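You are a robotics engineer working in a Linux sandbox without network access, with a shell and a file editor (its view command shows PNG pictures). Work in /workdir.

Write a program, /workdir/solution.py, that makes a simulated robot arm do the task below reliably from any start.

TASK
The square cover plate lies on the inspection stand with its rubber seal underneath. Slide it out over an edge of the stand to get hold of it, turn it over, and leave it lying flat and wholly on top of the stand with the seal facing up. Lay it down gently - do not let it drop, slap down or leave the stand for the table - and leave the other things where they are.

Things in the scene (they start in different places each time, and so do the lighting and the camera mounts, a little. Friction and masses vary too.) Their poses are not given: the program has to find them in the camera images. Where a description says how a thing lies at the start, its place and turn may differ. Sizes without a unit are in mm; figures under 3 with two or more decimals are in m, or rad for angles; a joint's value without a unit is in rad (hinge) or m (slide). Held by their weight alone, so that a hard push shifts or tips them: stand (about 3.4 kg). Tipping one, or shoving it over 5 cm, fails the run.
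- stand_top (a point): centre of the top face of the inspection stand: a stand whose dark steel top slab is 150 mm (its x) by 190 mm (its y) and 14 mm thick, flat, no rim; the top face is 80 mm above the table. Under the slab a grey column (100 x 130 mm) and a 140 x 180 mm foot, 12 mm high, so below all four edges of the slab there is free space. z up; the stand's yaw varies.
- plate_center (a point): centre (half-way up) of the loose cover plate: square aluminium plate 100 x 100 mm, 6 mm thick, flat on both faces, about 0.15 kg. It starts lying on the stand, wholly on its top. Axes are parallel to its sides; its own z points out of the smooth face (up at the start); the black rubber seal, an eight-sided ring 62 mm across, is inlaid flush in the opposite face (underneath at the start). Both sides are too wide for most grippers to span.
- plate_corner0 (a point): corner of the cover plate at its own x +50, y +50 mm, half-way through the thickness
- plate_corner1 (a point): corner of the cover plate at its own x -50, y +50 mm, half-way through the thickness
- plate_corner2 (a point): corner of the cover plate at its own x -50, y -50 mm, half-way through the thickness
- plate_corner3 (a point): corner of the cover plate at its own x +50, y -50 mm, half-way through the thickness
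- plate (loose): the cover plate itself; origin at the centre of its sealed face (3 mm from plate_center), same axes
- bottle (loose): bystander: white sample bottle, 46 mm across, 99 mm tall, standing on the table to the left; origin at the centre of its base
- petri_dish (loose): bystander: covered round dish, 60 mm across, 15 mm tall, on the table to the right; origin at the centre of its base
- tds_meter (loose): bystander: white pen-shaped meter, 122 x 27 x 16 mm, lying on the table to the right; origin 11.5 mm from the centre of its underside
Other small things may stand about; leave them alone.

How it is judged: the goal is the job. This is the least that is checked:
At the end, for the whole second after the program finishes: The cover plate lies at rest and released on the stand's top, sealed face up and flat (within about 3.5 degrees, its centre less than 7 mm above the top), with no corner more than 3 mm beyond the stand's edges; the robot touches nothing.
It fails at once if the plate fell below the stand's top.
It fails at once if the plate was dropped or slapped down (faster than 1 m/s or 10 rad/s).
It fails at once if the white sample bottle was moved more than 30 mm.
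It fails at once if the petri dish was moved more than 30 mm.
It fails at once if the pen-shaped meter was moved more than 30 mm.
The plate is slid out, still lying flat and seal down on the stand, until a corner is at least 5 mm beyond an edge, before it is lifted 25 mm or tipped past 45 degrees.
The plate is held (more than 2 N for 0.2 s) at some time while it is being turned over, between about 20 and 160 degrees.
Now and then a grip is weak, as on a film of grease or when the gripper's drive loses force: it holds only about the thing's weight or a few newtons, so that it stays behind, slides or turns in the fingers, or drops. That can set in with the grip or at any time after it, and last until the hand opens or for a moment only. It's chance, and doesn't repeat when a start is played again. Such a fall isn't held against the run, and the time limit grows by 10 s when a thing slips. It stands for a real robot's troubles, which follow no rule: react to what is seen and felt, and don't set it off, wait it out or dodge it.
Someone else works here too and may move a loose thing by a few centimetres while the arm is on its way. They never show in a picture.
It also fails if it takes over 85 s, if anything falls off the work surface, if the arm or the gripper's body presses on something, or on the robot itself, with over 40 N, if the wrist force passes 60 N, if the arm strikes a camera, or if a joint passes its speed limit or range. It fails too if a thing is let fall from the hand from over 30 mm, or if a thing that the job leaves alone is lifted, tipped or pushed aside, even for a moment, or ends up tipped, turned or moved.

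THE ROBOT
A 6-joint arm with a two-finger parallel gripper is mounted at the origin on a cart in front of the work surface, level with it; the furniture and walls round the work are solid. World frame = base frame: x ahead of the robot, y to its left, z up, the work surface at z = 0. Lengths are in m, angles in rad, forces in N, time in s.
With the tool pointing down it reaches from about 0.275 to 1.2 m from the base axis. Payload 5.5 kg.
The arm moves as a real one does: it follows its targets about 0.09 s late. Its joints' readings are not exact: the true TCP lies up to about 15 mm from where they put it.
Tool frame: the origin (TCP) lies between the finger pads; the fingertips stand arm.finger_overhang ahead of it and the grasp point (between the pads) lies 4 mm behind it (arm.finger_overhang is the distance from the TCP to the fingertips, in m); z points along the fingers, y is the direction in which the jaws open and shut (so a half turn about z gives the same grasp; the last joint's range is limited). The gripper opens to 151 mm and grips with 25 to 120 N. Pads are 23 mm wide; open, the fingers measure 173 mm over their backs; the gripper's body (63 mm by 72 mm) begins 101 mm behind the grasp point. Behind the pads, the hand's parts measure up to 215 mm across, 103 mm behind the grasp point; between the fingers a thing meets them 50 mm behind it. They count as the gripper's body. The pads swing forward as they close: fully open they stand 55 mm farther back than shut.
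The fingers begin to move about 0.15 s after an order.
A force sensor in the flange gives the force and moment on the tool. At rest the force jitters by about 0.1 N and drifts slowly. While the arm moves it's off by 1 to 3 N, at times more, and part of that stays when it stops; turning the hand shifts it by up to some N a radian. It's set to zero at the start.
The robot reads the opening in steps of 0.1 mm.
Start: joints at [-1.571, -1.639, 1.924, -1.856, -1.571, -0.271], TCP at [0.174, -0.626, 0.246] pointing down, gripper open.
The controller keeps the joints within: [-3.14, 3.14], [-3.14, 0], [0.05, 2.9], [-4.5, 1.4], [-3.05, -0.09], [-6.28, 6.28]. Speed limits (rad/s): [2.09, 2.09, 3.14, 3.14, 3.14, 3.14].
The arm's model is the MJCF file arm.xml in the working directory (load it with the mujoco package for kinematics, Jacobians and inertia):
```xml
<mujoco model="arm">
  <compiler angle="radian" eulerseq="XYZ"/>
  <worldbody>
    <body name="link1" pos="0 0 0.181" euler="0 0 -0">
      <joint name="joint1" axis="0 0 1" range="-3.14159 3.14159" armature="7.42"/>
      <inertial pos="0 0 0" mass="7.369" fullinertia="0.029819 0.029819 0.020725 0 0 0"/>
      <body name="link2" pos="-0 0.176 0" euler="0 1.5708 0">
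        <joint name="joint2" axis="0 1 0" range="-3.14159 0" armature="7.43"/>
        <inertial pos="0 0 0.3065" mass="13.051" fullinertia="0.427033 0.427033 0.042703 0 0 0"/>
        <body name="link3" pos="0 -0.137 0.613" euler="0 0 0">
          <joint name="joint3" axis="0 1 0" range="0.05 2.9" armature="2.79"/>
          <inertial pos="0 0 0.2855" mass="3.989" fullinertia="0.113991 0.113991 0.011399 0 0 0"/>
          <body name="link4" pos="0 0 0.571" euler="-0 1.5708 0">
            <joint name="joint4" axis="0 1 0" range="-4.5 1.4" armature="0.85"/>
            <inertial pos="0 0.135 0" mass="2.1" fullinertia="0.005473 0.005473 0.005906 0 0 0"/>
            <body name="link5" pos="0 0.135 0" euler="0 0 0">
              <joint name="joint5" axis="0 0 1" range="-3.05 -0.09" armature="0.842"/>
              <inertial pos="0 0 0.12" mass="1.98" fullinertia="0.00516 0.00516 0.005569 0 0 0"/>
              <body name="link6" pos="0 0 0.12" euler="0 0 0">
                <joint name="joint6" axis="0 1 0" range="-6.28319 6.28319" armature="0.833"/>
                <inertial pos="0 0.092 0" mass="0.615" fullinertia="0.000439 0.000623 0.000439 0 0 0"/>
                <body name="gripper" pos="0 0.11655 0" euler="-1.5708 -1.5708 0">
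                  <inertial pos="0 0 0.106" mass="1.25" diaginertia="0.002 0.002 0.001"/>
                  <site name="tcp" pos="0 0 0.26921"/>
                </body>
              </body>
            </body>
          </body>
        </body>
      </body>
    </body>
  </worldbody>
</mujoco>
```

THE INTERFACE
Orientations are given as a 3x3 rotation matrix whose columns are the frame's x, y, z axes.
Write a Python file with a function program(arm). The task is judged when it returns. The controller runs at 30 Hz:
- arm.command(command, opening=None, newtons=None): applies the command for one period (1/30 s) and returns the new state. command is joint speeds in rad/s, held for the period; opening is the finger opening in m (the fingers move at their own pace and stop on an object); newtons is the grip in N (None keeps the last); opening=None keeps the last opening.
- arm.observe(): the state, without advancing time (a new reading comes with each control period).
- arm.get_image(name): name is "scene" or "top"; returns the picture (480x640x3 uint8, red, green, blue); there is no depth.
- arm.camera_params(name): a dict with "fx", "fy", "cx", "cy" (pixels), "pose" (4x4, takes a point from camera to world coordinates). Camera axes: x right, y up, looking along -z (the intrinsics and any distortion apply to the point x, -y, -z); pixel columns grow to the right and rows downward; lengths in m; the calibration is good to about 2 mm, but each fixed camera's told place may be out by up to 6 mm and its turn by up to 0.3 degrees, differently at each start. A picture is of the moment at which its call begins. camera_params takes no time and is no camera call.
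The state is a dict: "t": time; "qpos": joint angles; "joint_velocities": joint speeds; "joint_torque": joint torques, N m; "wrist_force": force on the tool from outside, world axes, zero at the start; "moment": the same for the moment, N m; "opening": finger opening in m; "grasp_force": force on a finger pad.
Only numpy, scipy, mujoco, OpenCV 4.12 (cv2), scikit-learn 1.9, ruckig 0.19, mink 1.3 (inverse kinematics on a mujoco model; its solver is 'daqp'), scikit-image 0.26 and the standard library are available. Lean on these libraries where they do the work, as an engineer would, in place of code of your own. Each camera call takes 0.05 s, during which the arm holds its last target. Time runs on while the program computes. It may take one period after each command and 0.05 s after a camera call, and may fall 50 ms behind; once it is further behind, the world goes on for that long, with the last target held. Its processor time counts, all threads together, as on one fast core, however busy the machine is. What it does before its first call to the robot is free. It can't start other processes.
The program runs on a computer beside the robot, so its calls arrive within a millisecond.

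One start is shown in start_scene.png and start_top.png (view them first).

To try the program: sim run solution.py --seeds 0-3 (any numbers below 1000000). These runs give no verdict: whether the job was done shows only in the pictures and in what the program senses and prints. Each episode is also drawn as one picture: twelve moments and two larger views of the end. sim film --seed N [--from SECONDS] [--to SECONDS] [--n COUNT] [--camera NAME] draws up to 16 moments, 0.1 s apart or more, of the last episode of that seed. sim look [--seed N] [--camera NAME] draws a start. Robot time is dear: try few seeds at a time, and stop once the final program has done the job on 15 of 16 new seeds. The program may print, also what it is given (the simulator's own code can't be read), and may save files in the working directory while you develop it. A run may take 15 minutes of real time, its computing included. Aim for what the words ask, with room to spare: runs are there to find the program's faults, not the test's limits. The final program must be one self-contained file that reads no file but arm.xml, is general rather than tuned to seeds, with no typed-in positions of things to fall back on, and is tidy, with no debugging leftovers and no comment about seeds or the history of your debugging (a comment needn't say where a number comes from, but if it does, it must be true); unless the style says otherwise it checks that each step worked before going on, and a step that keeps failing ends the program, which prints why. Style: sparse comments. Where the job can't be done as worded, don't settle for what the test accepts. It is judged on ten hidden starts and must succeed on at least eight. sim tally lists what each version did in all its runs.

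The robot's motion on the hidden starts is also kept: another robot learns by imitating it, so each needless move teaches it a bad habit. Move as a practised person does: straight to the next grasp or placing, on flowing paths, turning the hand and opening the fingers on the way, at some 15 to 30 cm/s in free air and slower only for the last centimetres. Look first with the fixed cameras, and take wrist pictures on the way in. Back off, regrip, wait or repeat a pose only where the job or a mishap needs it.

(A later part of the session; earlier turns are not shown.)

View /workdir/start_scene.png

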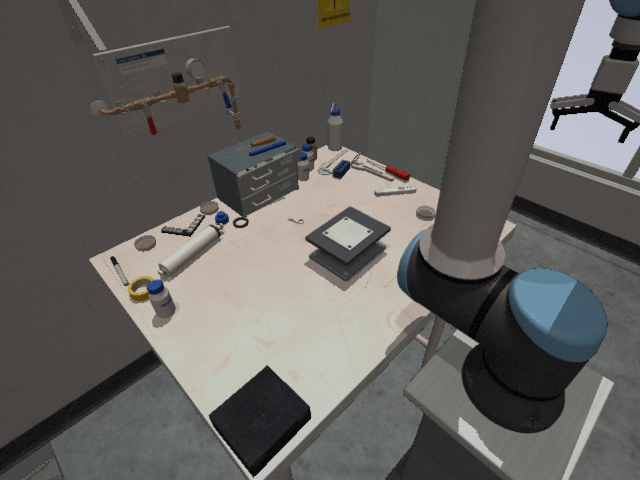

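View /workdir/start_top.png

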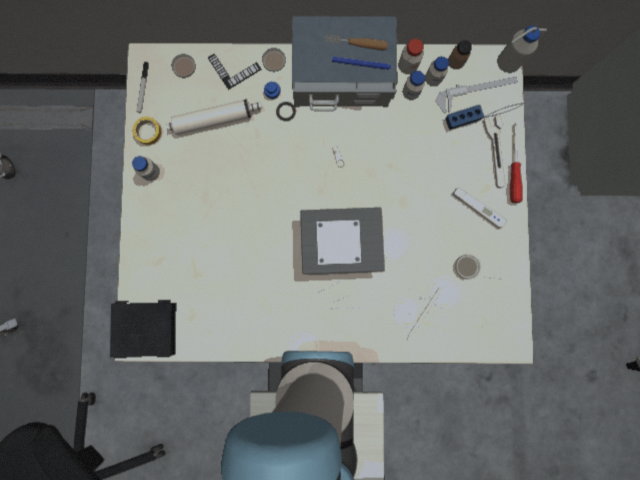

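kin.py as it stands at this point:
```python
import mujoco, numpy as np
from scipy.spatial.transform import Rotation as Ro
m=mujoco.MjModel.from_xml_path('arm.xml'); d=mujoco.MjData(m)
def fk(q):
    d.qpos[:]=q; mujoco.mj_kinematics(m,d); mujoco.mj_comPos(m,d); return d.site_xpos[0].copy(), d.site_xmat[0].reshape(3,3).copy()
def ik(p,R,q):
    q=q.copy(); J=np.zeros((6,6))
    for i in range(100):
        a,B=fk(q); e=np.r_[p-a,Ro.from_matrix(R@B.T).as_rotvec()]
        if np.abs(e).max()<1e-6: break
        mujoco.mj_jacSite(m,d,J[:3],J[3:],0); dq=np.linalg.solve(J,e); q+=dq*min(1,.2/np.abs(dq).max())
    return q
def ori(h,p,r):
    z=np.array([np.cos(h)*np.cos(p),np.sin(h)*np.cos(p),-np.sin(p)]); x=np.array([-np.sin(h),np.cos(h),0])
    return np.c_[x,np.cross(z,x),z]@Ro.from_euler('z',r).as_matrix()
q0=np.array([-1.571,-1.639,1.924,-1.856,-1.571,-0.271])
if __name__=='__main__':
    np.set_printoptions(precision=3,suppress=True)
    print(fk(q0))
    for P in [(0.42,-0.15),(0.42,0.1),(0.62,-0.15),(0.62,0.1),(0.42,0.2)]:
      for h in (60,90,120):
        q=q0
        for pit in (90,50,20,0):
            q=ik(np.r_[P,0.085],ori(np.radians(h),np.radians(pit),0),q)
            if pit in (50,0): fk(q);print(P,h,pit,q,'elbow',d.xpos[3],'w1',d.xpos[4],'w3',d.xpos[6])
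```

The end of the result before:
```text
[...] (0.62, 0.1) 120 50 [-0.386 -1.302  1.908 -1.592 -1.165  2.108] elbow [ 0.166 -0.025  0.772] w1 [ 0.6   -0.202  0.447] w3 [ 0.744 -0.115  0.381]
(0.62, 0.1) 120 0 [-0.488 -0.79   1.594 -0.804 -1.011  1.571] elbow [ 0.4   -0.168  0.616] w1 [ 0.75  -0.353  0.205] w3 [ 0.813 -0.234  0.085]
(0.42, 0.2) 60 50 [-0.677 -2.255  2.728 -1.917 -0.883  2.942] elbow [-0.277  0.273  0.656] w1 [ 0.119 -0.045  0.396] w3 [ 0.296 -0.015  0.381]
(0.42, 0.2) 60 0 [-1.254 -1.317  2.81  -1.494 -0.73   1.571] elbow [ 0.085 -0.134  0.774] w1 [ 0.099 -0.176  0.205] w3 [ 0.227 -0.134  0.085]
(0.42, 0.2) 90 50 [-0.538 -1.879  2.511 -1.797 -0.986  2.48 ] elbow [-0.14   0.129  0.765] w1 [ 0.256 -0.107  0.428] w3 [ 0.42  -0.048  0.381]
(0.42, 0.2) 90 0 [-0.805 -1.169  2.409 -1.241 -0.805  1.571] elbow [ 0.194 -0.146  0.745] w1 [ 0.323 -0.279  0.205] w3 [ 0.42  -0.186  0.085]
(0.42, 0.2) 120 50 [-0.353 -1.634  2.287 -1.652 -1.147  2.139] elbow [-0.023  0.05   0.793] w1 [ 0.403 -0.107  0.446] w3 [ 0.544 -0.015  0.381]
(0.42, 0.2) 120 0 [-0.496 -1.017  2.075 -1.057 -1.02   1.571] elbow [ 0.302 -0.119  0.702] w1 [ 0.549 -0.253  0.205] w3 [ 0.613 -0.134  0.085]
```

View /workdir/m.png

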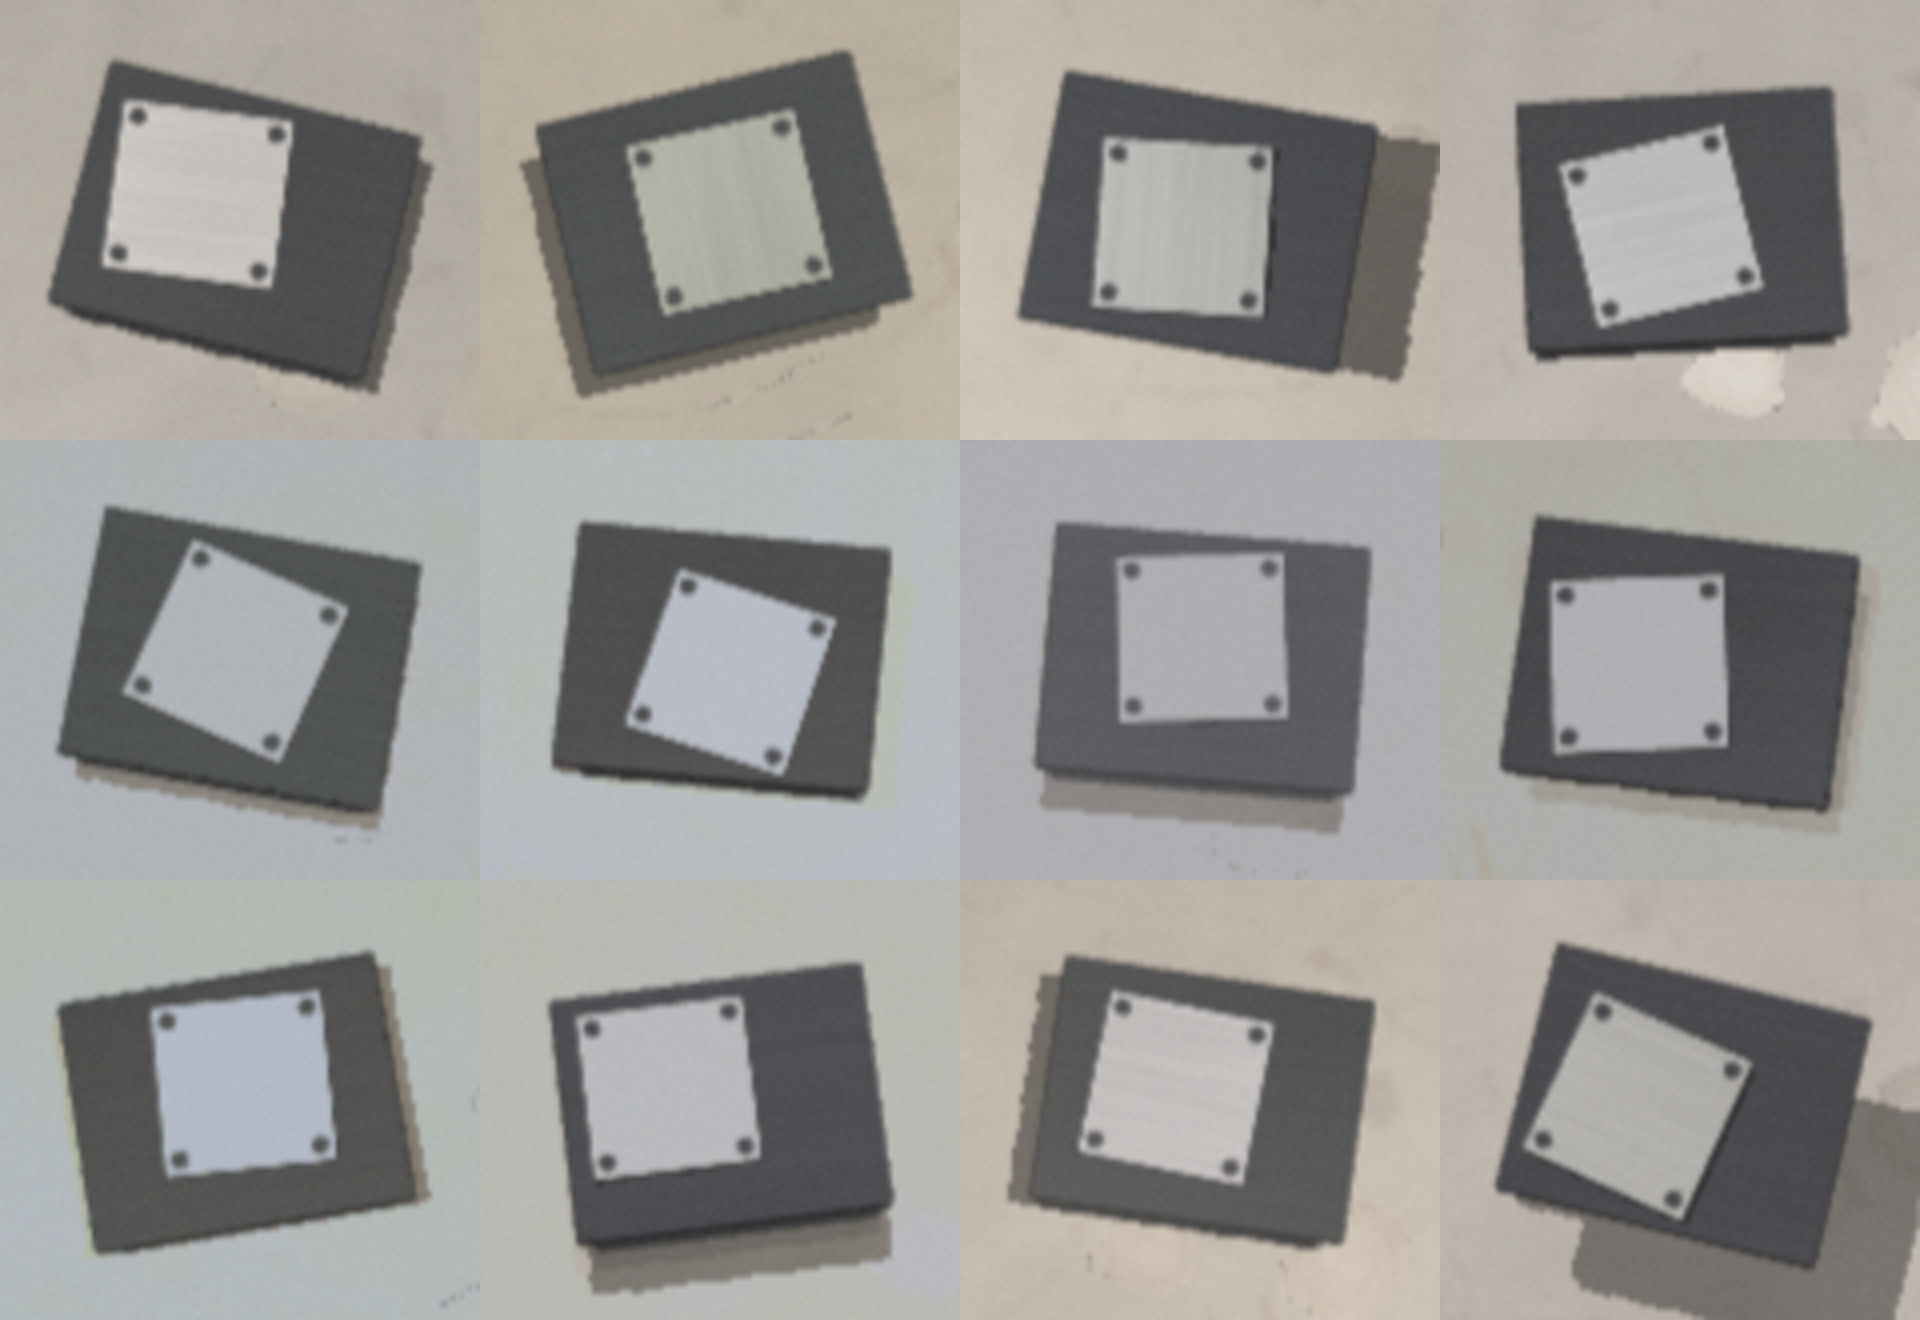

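```bash
cd /workdir; cat > lib.py <<'E'
import cv2
import mink
import mujoco
import numpy as np
from ruckig import InputParameter, Ruckig, Trajectory
from scipy.interpolate import BSpline
from scipy.ndimage import map_coordinates
from scipy.optimize import least_squares
from scipy.spatial.transform import Rotation

DT = 1 / 30
STAND_HALF = np.array([0.075, 0.095])
STAND_Z = 0.080
PLATE_HALF = np.array([0.05, 0.05])
PLATE_Z = 0.086
def rot2(a):
    return np.array([[np.cos(a), -np.sin(a)], [np.sin(a), np.cos(a)]])
def project(cam,P):
    p=(P-cam['pose'][:3,3])@cam['pose'][:3,:3]
    return np.stack([cam['cx']-cam['fx']*p[...,0]/p[...,2], cam['cy']+cam['fy']*p[...,1]/p[...,2]],-1)
def backproj(cam,uv,z):
    uv=np.asarray(uv,float)
    r=np.stack([(uv[...,0]-cam['cx'])/cam['fx'],-(uv[...,1]-cam['cy'])/cam['fy'],-np.ones(uv.shape[:-1])],-1)@cam['pose'][:3,:3].T
    o=cam['pose'][:3,3]
    return o+r*((z-o[2])/r[...,2])[...,None]
def quick(img,cam):
    g=cv2.cvtColor(img,cv2.COLOR_RGB2GRAY)
    m=(g<0.7*np.median(g[150:330,150:500])).astype(np.uint8)
    cs,h=cv2.findContours(m,cv2.RETR_CCOMP,cv2.CHAIN_APPROX_NONE)
    for c,hh in zip(cs,h[0]):
        if hh[3]>=0 and 1400<cv2.contourArea(c)<2400:
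            (x,y),s,a=cv2.minAreaRect(backproj(cam,c[:,0],PLATE_Z)[:,:2].astype(np.float32)*1000)
            (X,Y),S,A=cv2.minAreaRect(backproj(cam,cs[hh[3]][:,0],STAND_Z)[:,:2].astype(np.float32)*1000)
            if abs(s[0]-100)<10 and abs(s[1]-100)<10:
                return np.array([x/1000,y/1000,np.radians((a+45)%90-45)]),np.array([X/1000,Y/1000,np.radians((A+45)%90-45)])
def orientation(h,p,r):
    return Rotation.from_euler('ZYZ',[h,np.pi/2+p,r+np.pi/2]).as_matrix()
class Hand:
    def __init__(s,arm):
        s.arm=arm; s.model=mujoco.MjModel.from_xml_path('arm.xml'); s.cfg=mink.Configuration(s.model)
        s.task=mink.FrameTask('tcp','site',1.0,0.3)
        s.state=arm.observe(); s.q=s.state['qpos'].copy(); s.cfg.update(s.q); s.log=[]; s.pics=[]
        T=s.cfg.get_transform_frame_to_world('tcp','site'); R=T.rotation().as_matrix()
        h=np.pi/2; R0=orientation(h,np.pi/2,0); D=R0.T@R
        s.pose=np.r_[T.translation()+R[:,2]*arm.finger_overhang,h,np.pi/2,np.arctan2(D[1,0],D[0,0])]
    def tip(s):
        d=mujoco.MjData(s.model) if not hasattr(s,'d') else s.d; s.d=d
        d.qpos[:]=s.state['qpos']; mujoco.mj_kinematics(s.model,d)
        return d.site_xpos[0]+d.site_xmat[0].reshape(3,3)[:,2]*s.arm.finger_overhang
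    def step(s,pose,opening=None,newtons=None):
        R=orientation(*pose[3:])
        s.task.set_target(mink.SE3.from_rotation_and_translation(mink.SO3.from_matrix(R),pose[:3]-R[:,2]*s.arm.finger_overhang))
        for _ in range(2): s.cfg.integrate_inplace(mink.solve_ik(s.cfg,[s.task],1.0,'daqp',damping=1e-8),1.0)
        v=(s.cfg.q-s.q)/DT; s.q=s.cfg.q.copy(); s.pose=np.array(pose)
        s.state=s.arm.command(v,opening,newtons); st=s.state
        s.log.append(np.r_[st['t'],pose,s.tip(),st['wrist_force'],st['moment'],st['opening'],st['grasp_force'],st['qpos']-s.q])
    def move(s,*pts,speed=0.28,end=0.,start=0.,opening=None):
        c=np.array([s.pose,*pts]); k=min(3,len(c)-1)
        sp=BSpline(np.r_[[0]*k,np.linspace(0,1,len(c)-k+1),[1]*k],c,k)
        u=np.linspace(0,1,200); L=np.r_[0,np.cumsum(np.linalg.norm(np.diff(sp(u),axis=0)*[1,1,1,.3,.3,.15],axis=1))]
        i=InputParameter(1); i.current_position=[0]; i.current_velocity=[start]; i.target_position=[L[-1]]; i.target_velocity=[end]
        i.max_velocity=[speed]; i.max_acceleration=[.6]; i.max_jerk=[3.]
        tr=Trajectory(1); Ruckig(1).calculate(i,tr); n=int(np.ceil(tr.duration/DT))
        for t in np.linspace(0,tr.duration,n+1)[1:]:
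            s.step(sp(np.interp(tr.at_time(t)[0][0],L,u)),opening)
    def hold(s,T,opening=None,newtons=None):
        for _ in range(int(T/DT)): s.step(s.pose,opening,newtons)
    def touch(s,dirn,v=0.015,thr=3,dist=0.05):
        F=[]; d=np.r_[dirn,0,0,0]
        for i in range(int(dist/v/DT)):
            s.step(s.pose+d*v*DT); F.append(-s.state['wrist_force']@dirn)
            if i>6 and F[-1]-np.median(F[-15:-3])>thr: return np.median(F[-15:-3])
    def snap(s,name):
        s.pics.append((name,s.state['t'],s.pose.copy(),s.tip(),s.state['opening'],{n:(s.arm.get_image(n),s.arm.camera_params(n)) for n in ('top','scene')}))
E
cat lib.py > probe1.py; cat >> probe1.py <<'E'
import pickle,time
def program(arm):
    H=Hand(arm); H.snap('start')
    try:
        plate,stand=quick(*H.pics[0][-1]['top']); print(plate,stand,H.pose)
        h=np.pi/2+stand[2]; u=np.array([np.cos(h),np.sin(h)])
        p=np.r_[plate[:2]+0.02*u,0.125,h,np.radians(50),0]
        H.move(p+[0,0,.12,0,0,0],p,end=0.015,opening=0.0)
        b=H.touch(np.array([0,0,-1.])); print('touch',b,H.tip(),H.state['t'])
        for i in range(30):
            f=H.state['wrist_force'][2]-b
            H.step(H.pose+np.array([0,0,np.clip((f-8)*1e-5,-3e-4,3e-4),0,0,0]))
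        H.snap('touch')
        dist=(plate[:2]-stand[:2])@u+0.095-0.02
        for i in range(int(dist/0.04/DT)):
            f=H.state['wrist_force'][2]-b
            H.step(H.pose+np.array([*(-u*0.04*DT),np.clip((f-8)*1e-5,-3e-4,3e-4),0,0,0]))
        H.hold(.3); H.snap('slid'); print(dist,H.state['t'])
        e=stand[:2]-0.095*u
        H.move(H.pose+[0,0,.04,0,0,0],np.r_[e-0.09*u,0.13,h,0.2,0],np.r_[e-0.07*u,0.10,h,0.1,0],opening=0.035)
        H.hold(.3); H.snap('pre')
    finally:
        pickle.dump((np.array(H.log),H.pics),open(f'd/p1_{plate[0]:.3f}.pkl','wb'))
E
python -c "
from lib import *; import kin
print(np.abs(orientation(1,.5,.3)-kin.ori(1,.5,.3)).max())"; sim run probe1.py --seeds 0-1
```

```text
3.3306690738754696e-16
seed 0: ran (13.4 s)
  peaks (forces smoothed over 0.04 s; joint_speed as a share of its limit): {'wrist_N': 22.12, 'joint_speed': 0.3}
  printed:
    [ 0.6162099   0.00880914 -0.13112207] [ 0.59844025 -0.01853149 -0.24748876] [ 0.17386061 -0.62631361  0.23199568  1.57079633  1.57079633 -1.84161982]
    touch -2.3389158258101546 [0.62114462 0.02817059 0.09730182] 5.9
    0.10586061808166004 9.9333
seed 1: ran (12.3 s)
  peaks (forces smoothed over 0.04 s; joint_speed as a share of its limit): {'wrist_N': 34.47, 'joint_speed': 0.32}
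  printed:
    [0.49262088 0.0035948  0.20230104] [0.48718198 0.01187794 0.22325696] [ 0.17387378 -0.62633238  0.23200419  1.57079633  1.57079633 -1.8415905 ]
    touch -1.982487895451969 [0.48819444 0.02309966 0.09530062] 5.8
    0.0657182295157729 8.8333
seed 0 drawn, picture: /workdir/pics/film_4_0.png
seed 1 drawn, picture: /workdir/pics/film_4_1.png
2 run
```

```bash
cd /workdir; python -c "import matplotlib" ; cat > show.py <<'E'
import pickle,sys,numpy as np,cv2
from lib import project
np.set_printoptions(precision=3,suppress=True,linewidth=200)
rows=[]
for f in sys.argv[1:]:
    L,P=pickle.load(open(f,'rb'))
    for r in L[::3]:
        if r[0]>4.8 and r[0]<10: print(f'{r[0]:.2f}',(r[1:4]*1000).round(1),(r[7:10]*1000).round(1),r[10:13].round(1),r[16:18])
    print(L[::20,18:].round(4))
    for cam in ('top','scene'):
        row=[]
        for n,t,pose,tip,op,d in P[1:]:
            img,c=d[cam]; u,v=project(c,tip); x,y=int(u),int(v)
            im=cv2.resize(img[y-60:y+60,x-70:x+90,::-1],None,fx=4,fy=4,interpolation=cv2.INTER_CUBIC)
            cv2.circle(im,(int((u-x+70.5)*4),int((v-y+60.5)*4)),3,(0,0,255),-1); row.append(im)
        rows.append(np.hstack(row))
cv2.imwrite('m.png',np.vstack(rows))
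E
python show.py d/p1_*
```

View /workdir/m.png

View /workdir/pics/film_4_0.png

```text
4.83 [488.2  23.1 108.5] [488.2  23.1 109.8] [-7.6 -0.7 -1.7] [-0.  0.]
4.93 [488.2  23.1 107. ] [488.2  23.1 108.3] [-7.9 -0.9 -1.9] [-0.  0.]
5.03 [488.2  23.1 105.5] [488.2  23.1 106.8] [-7.7 -1.  -1.8] [-0.  0.]
5.13 [488.2  23.1 104. ] [488.2  23.1 105.3] [-7.2 -0.6 -1.7] [-0.  0.]
5.23 [488.2  23.1 102.5] [488.2  23.1 103.8] [-7.5 -0.  -1.9] [-0.  0.]
5.33 [488.2  23.1 101. ] [488.2  23.1 102.3] [-7.9 -0.5 -2.1] [-0.  0.]
5.43 [488.2  23.1  99.5] [488.2  23.1 100.8] [-7.5 -1.  -2.1] [-0.  0.]
5.53 [488.2  23.1  98. ] [488.2  23.1  99.3] [-7.4 -0.8 -1.6] [-0.  0.]
5.63 [488.2  23.1  96.5] [488.2  23.1  97.8] [-7.6 -0.5 -1.9] [-0.  0.]
5.73 [488.2  23.1  95. ] [488.2  23.1  96.3] [-7.9 -0.5 -1.9] [-0.  0.]
5.83 [488.2  23.1  94. ] [488.3  22.9  95. ] [-11.6  -5.4  14.3] [0.    8.251]
5.93 [488.2  23.1  94.3] [488.4  22.9  94.8] [-14.   -4.8  19.4] [ 0.    10.824]
6.03 [488.2  23.1  94.7] [488.4  22.9  95. ] [-12.7  -3.7  13.4] [0.    7.625]
6.13 [488.2  23.1  94.9] [488.3  23.   95.1] [-11.   -2.7   8.8] [-0.     5.432]
6.23 [488.2  23.1  94.9] [488.3  23.   95.2] [-10.4  -2.6   6.6] [-0.     4.472]
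6.33 [488.2  23.1  94.9] [488.3  23.   95.2] [-10.6  -2.3   6.2] [-0.     4.173]
6.43 [488.2  23.1  94.9] [488.3  23.   95.2] [-10.1  -2.3   6.2] [-0.     4.106]
6.53 [488.2  23.1  94.9] [488.3  23.   95.2] [-10.5  -2.5   5.9] [-0.     4.078]
6.63 [488.2  23.1  94.9] [488.3  23.   95.2] [-10.3  -2.5   6. ] [-0.     4.077]
6.73 [488.2  23.1  94.9] [488.3  23.   95.2] [-10.5  -2.6   6.1] [-0.     4.075]
6.93 [488.5  21.8  94.9] [488.3  22.9  95.2] [-10.5  -1.7   5.7] [-0.     3.924]
7.03 [489.4  17.9  94.9] [488.6  21.3  95.2] [-8.6  3.8  4.5] [-0.     3.461]
7.13 [490.3  14.   94.9] [489.5  17.7  95.1] [-9.1  4.2  5.7] [-0.   3.7]
7.23 [491.1  10.1  94.8] [490.4  13.8  95.2] [-8.7  3.5  5. ] [-0.     3.882]
7.33 [492.    6.2  94.8] [491.2  10.   95.1] [-9.1  4.1  6. ] [-0.     4.058]
7.43 [492.9   2.3  94.8] [492.1   6.1  95.1] [-8.7  4.4  6.1] [-0.     4.143]
7.53 [493.8  -1.6  94.8] [493.    2.2  95.1] [-9.   4.1  5.6] [-0.     4.116]
7.63 [494.7  -5.5  94.8] [493.9  -1.7  95.1] [-8.7  4.2  5.7] [-0.     4.093]
7.73 [495.6  -9.4  94.8] [494.8  -5.6  95.1] [-8.8  4.1  6.6] [-0.     4.148]
7.83 [496.5 -13.3  94.8] [495.7  -9.5  95.1] [-9.2  4.5  6.3] [-0.     4.113]
7.93 [497.3 -17.2  94.8] [496.6 -13.4  95.1] [-8.7  3.8  6. ] [-0.     4.027]
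8.03 [498.2 -21.1  94.8] [497.4 -17.3  95.1] [-9.   4.4  5.8] [-0.     4.042]
8.13 [499.1 -25.   94.8] [498.3 -21.2  95.1] [-8.5  4.4  5.8] [-0.     4.055]
8.23 [500.  -28.9  94.8] [499.2 -25.1  95.1] [-8.9  4.8  5.3] [-0.     4.085]
8.33 [500.9 -32.8  94.8] [500.1 -29.   95.1] [-8.8  4.1  6.1] [0.    4.186]
8.43 [501.8 -36.7  94.8] [501.  -32.9  95.1] [-8.7  4.6  5.8] [0.    4.181]
8.53 [502.7 -40.6  94.8] [501.9 -36.8  95.1] [-9.2  4.4  6. ] [0.    4.164]
8.63 [502.7 -40.6  94.8] [502.6 -39.7  95.1] [-9.   4.1  6.2] [0.    4.187]
8.73 [502.7 -40.6  94.8] [502.7 -40.1  95.1] [-8.1  4.8  5.5] [0.    3.977]
8.83 [502.7 -40.6  94.8] [502.7 -40.1  95.1] [-8.1  4.9  5.9] [0.    3.993]
9.03 [502.7 -40.6  95.3] [502.7 -40.1  95.2] [-7.6  3.9  4.6] [-0.     3.533]
9.13 [502.7 -41.   98.6] [502.6 -40.   96.2] [-10.7  12.1  18.5] [ 0.006 10.448]
9.23 [503.3 -43.9 105.1] [502.6 -39.7 100.8] [-10.5  17.5  26.6] [ 0.022 14.278]
9.33 [504.7 -50.6 111.6] [503.4 -44.3 106.6] [-8.1 -0.3 -2.2] [0.035 0.   ]
9.43 [506.7 -60.8 116.9] [505.  -52.1 112.6] [-8.   0.7 -1.5] [0.035 0.   ]
9.53 [509.2 -73.4 120.7] [507.1 -62.6 117.6] [-8.7  0.2 -2.5] [0.035 0.   ]
9.63 [511.9 -87.  122.9] [509.7 -75.4 121.1] [-8.5 -1.  -2.7] [0.035 0.   ]
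9.73 [ 514.5 -100.4  123.6] [512.3 -89.  123. ] [-7.1 -1.3 -2.9] [0.035 0.   ]
9.83 [ 517.1 -113.4  123.2] [ 514.9 -102.3  123.6] [-7.1 -1.6 -3.2] [0.035 0.   ]
9.93 [ 519.5 -125.7  121.7] [ 517.5 -115.2  123. ] [-7.1 -1.1 -4.5] [0.035 0.   ]
[[-0.     0.    -0.    -0.    -0.    -0.   ]
 [-0.017  0.013 -0.008 -0.026 -0.002 -0.064]
 [-0.023  0.007 -0.006 -0.021 -0.007 -0.07 ]
 [-0.029 -0.001 -0.005 -0.013 -0.014 -0.073]
 [-0.032 -0.011 -0.004  0.001 -0.02  -0.072]
 [-0.009 -0.014 -0.01   0.021 -0.007 -0.021]
 [-0.    -0.001 -0.001  0.003 -0.    -0.   ]
 [ 0.    -0.001 -0.001  0.003  0.    -0.   ]
 [ 0.    -0.002 -0.001  0.003 -0.    -0.   ]
 [-0.    -0.    -0.     0.    -0.     0.   ]
 [-0.    -0.    -0.     0.    -0.     0.   ]
 [ 0.004 -0.004  0.004 -0.001  0.003  0.003]
 [ 0.003 -0.004  0.004 -0.     0.003  0.003]
 [ 0.    -0.     0.     0.001  0.001 -0.   ]
 [ 0.02  -0.054  0.039 -0.06  -0.005  0.04 ]
 [ 0.002 -0.027  0.01  -0.02  -0.001  0.015]]
4.83 [621.1  28.2 112. ] [621.1  28.2 113.3] [  5.2 -12.8  -2.5] [-0.  0.]
4.93 [621.1  28.2 110.5] [621.2  28.2 111.8] [  5.5 -12.2  -2.4] [-0.  0.]
5.03 [621.1  28.2 109. ] [621.1  28.2 110.3] [  5.3 -12.8  -2.5] [-0.  0.]
5.13 [621.1  28.2 107.5] [621.1  28.2 108.8] [  4.8 -12.9  -2.7] [-0.  0.]
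5.23 [621.1  28.2 106. ] [621.1  28.2 107.3] [  5.4 -13.1  -2. ] [-0.  0.]
5.33 [621.1  28.2 104.5] [621.1  28.2 105.8] [  5.3 -12.7  -2.5] [-0.  0.]
5.43 [621.1  28.2 103. ] [621.1  28.2 104.3] [  5.3 -12.7  -2.5] [-0.  0.]
5.53 [621.1  28.2 101.5] [621.1  28.2 102.8] [  5.5 -12.9  -2.4] [-0.  0.]
5.63 [621.1  28.2 100. ] [621.1  28.2 101.3] [  4.9 -12.5  -2.3] [-0.  0.]
5.73 [621.1  28.2  98.5] [621.1  28.2  99.8] [  5.8 -13.   -1.7] [-0.  0.]
5.83 [621.1  28.2  97. ] [621.1  28.2  98.3] [  5.4 -12.6  -2.6] [-0.  0.]
5.93 [621.1  28.2  96. ] [621.2  28.1  97. ] [ -1.5 -16.2  12. ] [-0.     7.345]
6.03 [621.1  28.2  96.3] [621.4  28.1  96.8] [ -4.9 -15.5  17.7] [ 0.   10.05]
6.13 [621.1  28.2  96.6] [621.4  28.1  97. ] [ -1.8 -14.3  11.6] [0.    7.011]
6.23 [621.1  28.2  96.7] [621.4  28.1  97.1] [  0.8 -13.7   7.6] [-0.     4.974]
6.33 [621.1  28.2  96.8] [621.4  28.1  97.1] [  1.9 -13.6   5.9] [-0.     4.247]
6.43 [621.1  28.2  96.8] [621.3  28.1  97.1] [  2.  -13.6   5.8] [-0.     4.096]
6.53 [621.1  28.2  96.8] [621.3  28.1  97.1] [  2.1 -13.6   5.8] [-0.     4.081]
6.63 [621.1  28.2  96.8] [621.3  28.1  97.1] [  2.  -13.4   5.7] [-0.     4.072]
6.73 [621.1  28.2  96.8] [621.4  28.1  97.1] [  2.2 -13.6   5.8] [-0.     4.075]
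6.83 [621.1  28.2  96.8] [621.3  28.1  97.1] [  1.8 -13.3   5.8] [-0.     4.069]
7.03 [620.8  26.9  96.8] [621.3  28.   97.1] [  2.8 -13.    5.3] [-0.    3.89]
7.13 [619.8  23.   96.7] [620.8  26.2  97.1] [ 5.8 -9.1  3. ] [-0.     2.503]
7.23 [618.8  19.2  96.6] [620.   22.6  97.1] [ 6.4 -8.6  2.7] [-0.     2.713]
7.33 [617.8  15.3  96.6] [619.   18.8  97. ] [ 6.4 -9.3  3.1] [-0.     2.982]
7.43 [616.9  11.4  96.5] [618.1  14.9  97. ] [ 6.4 -8.7  3.8] [-0.     3.236]
7.53 [615.9   7.5  96.4] [617.1  11.   96.9] [ 6.7 -8.2  4.1] [-0.     3.387]
7.63 [614.9   3.6  96.4] [616.2   7.2  96.9] [ 6.4 -8.4  4.3] [-0.     3.507]
7.73 [613.9  -0.2  96.4] [615.2   3.3  96.9] [ 6.5 -7.7  4.7] [-0.     3.631]
7.83 [612.9  -4.1  96.3] [614.2  -0.6  96.9] [ 6.6 -8.   5.1] [-0.     3.724]
7.93 [612.   -8.   96.3] [613.2  -4.5  96.8] [ 6.7 -7.5  5. ] [-0.     3.742]
8.03 [611.  -11.9  96.3] [612.3  -8.4  96.8] [ 6.5 -8.5  4.7] [-0.     3.742]
8.13 [610.  -15.8  96.3] [611.3 -12.2  96.8] [ 6.5 -8.4  4.7] [-0.     3.768]
8.23 [609.  -19.6  96.2] [610.3 -16.1  96.8] [ 6.4 -8.2  5.5] [-0.     3.786]
8.33 [608.  -23.5  96.2] [609.3 -20.   96.7] [ 6.7 -9.2  5.5] [-0.     3.779]
8.43 [607.1 -27.4  96.2] [608.3 -23.9  96.7] [ 6.1 -8.7  5.1] [-0.     3.777]
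8.53 [606.1 -31.3  96.2] [607.3 -27.7  96.7] [ 6.7 -7.7  4.7] [-0.     3.777]
8.63 [605.1 -35.1  96.2] [606.4 -31.6  96.7] [ 6.6 -8.9  4.4] [-0.     3.808]
8.73 [604.1 -39.   96.1] [605.4 -35.5  96.6] [ 7.1 -8.4  5. ] [-0.     3.645]
8.83 [603.1 -42.9  96. ] [604.2 -39.6  96.3] [  5.1 -12.5  -3.1] [-0.  0.]
8.93 [602.2 -46.8  95.8] [603.  -43.5  96. ] [  4.5 -12.4  -2.5] [-0.  0.]
9.03 [601.2 -50.7  95.6] [602.1 -47.4  95.8] [  5.3 -13.   -1.8] [-0.  0.]
9.13 [600.2 -54.5  95.3] [601.1 -51.2  95.5] [  5.5 -12.4  -2.3] [-0.  0.]
9.23 [599.2 -58.4  95.1] [600.1 -55.1  95.3] [  5.2 -12.3  -2.7] [-0.  0.]
9.33 [598.2 -62.3  94.8] [599.1 -59.   95. ] [  5.8 -12.2  -2.8] [-0.  0.]
9.43 [597.3 -66.2  94.6] [598.1 -62.9  94.8] [  5.3 -12.3  -2.3] [-0.  0.]
9.53 [596.3 -70.   94.3] [597.1 -66.7  94.5] [  5.8 -12.5  -2.9] [-0.  0.]
9.63 [595.3 -73.9  94.1] [596.2 -70.6  94.3] [  5.9 -12.6  -2.5] [-0.  0.]
9.73 [595.3 -73.9  94.1] [595.5 -73.4  94.1] [  5.4 -13.   -2.8] [-0.  0.]
9.83 [595.3 -73.9  94.1] [595.4 -73.9  94.1] [  5.4 -12.7  -2.4] [-0.  0.]
9.93 [595.3 -73.9  94.1] [595.3 -73.9  94.1] [  5.3 -12.5  -2.6] [-0.  0.]
[[ 0.     0.    -0.    -0.    -0.    -0.   ]
 [-0.021  0.01  -0.006 -0.023 -0.004 -0.076]
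 [-0.023  0.005 -0.004 -0.017 -0.012 -0.079]
 [-0.025  0.    -0.005 -0.006 -0.02  -0.078]
 [-0.027 -0.006 -0.007  0.01  -0.025 -0.078]
 [-0.023 -0.017 -0.013  0.036 -0.024 -0.07 ]
 [ 0.    -0.001 -0.001  0.003 -0.     0.   ]
 [ 0.    -0.002 -0.001  0.003  0.     0.   ]
 [ 0.    -0.002 -0.001  0.003  0.     0.   ]
 [-0.    -0.    -0.     0.     0.     0.   ]
 [-0.    -0.    -0.     0.     0.     0.   ]
 [ 0.005 -0.001  0.001 -0.004  0.003  0.006]
 [ 0.005 -0.001  0.001 -0.004  0.003  0.006]
 [ 0.005 -0.002  0.002 -0.003  0.002  0.005]
 [ 0.005 -0.002  0.002 -0.003  0.002  0.005]
 [ 0.009  0.     0.008 -0.023 -0.006  0.015]
 [ 0.025 -0.051  0.026 -0.068 -0.006  0.069]
 [-0.    -0.003  0.    -0.002 -0.001  0.003]]
Traceback (most recent call last):
  File "<string>", line 1, in <module>
    import matplotlib
ModuleNotFoundError: No module named 'matplotlib'
```

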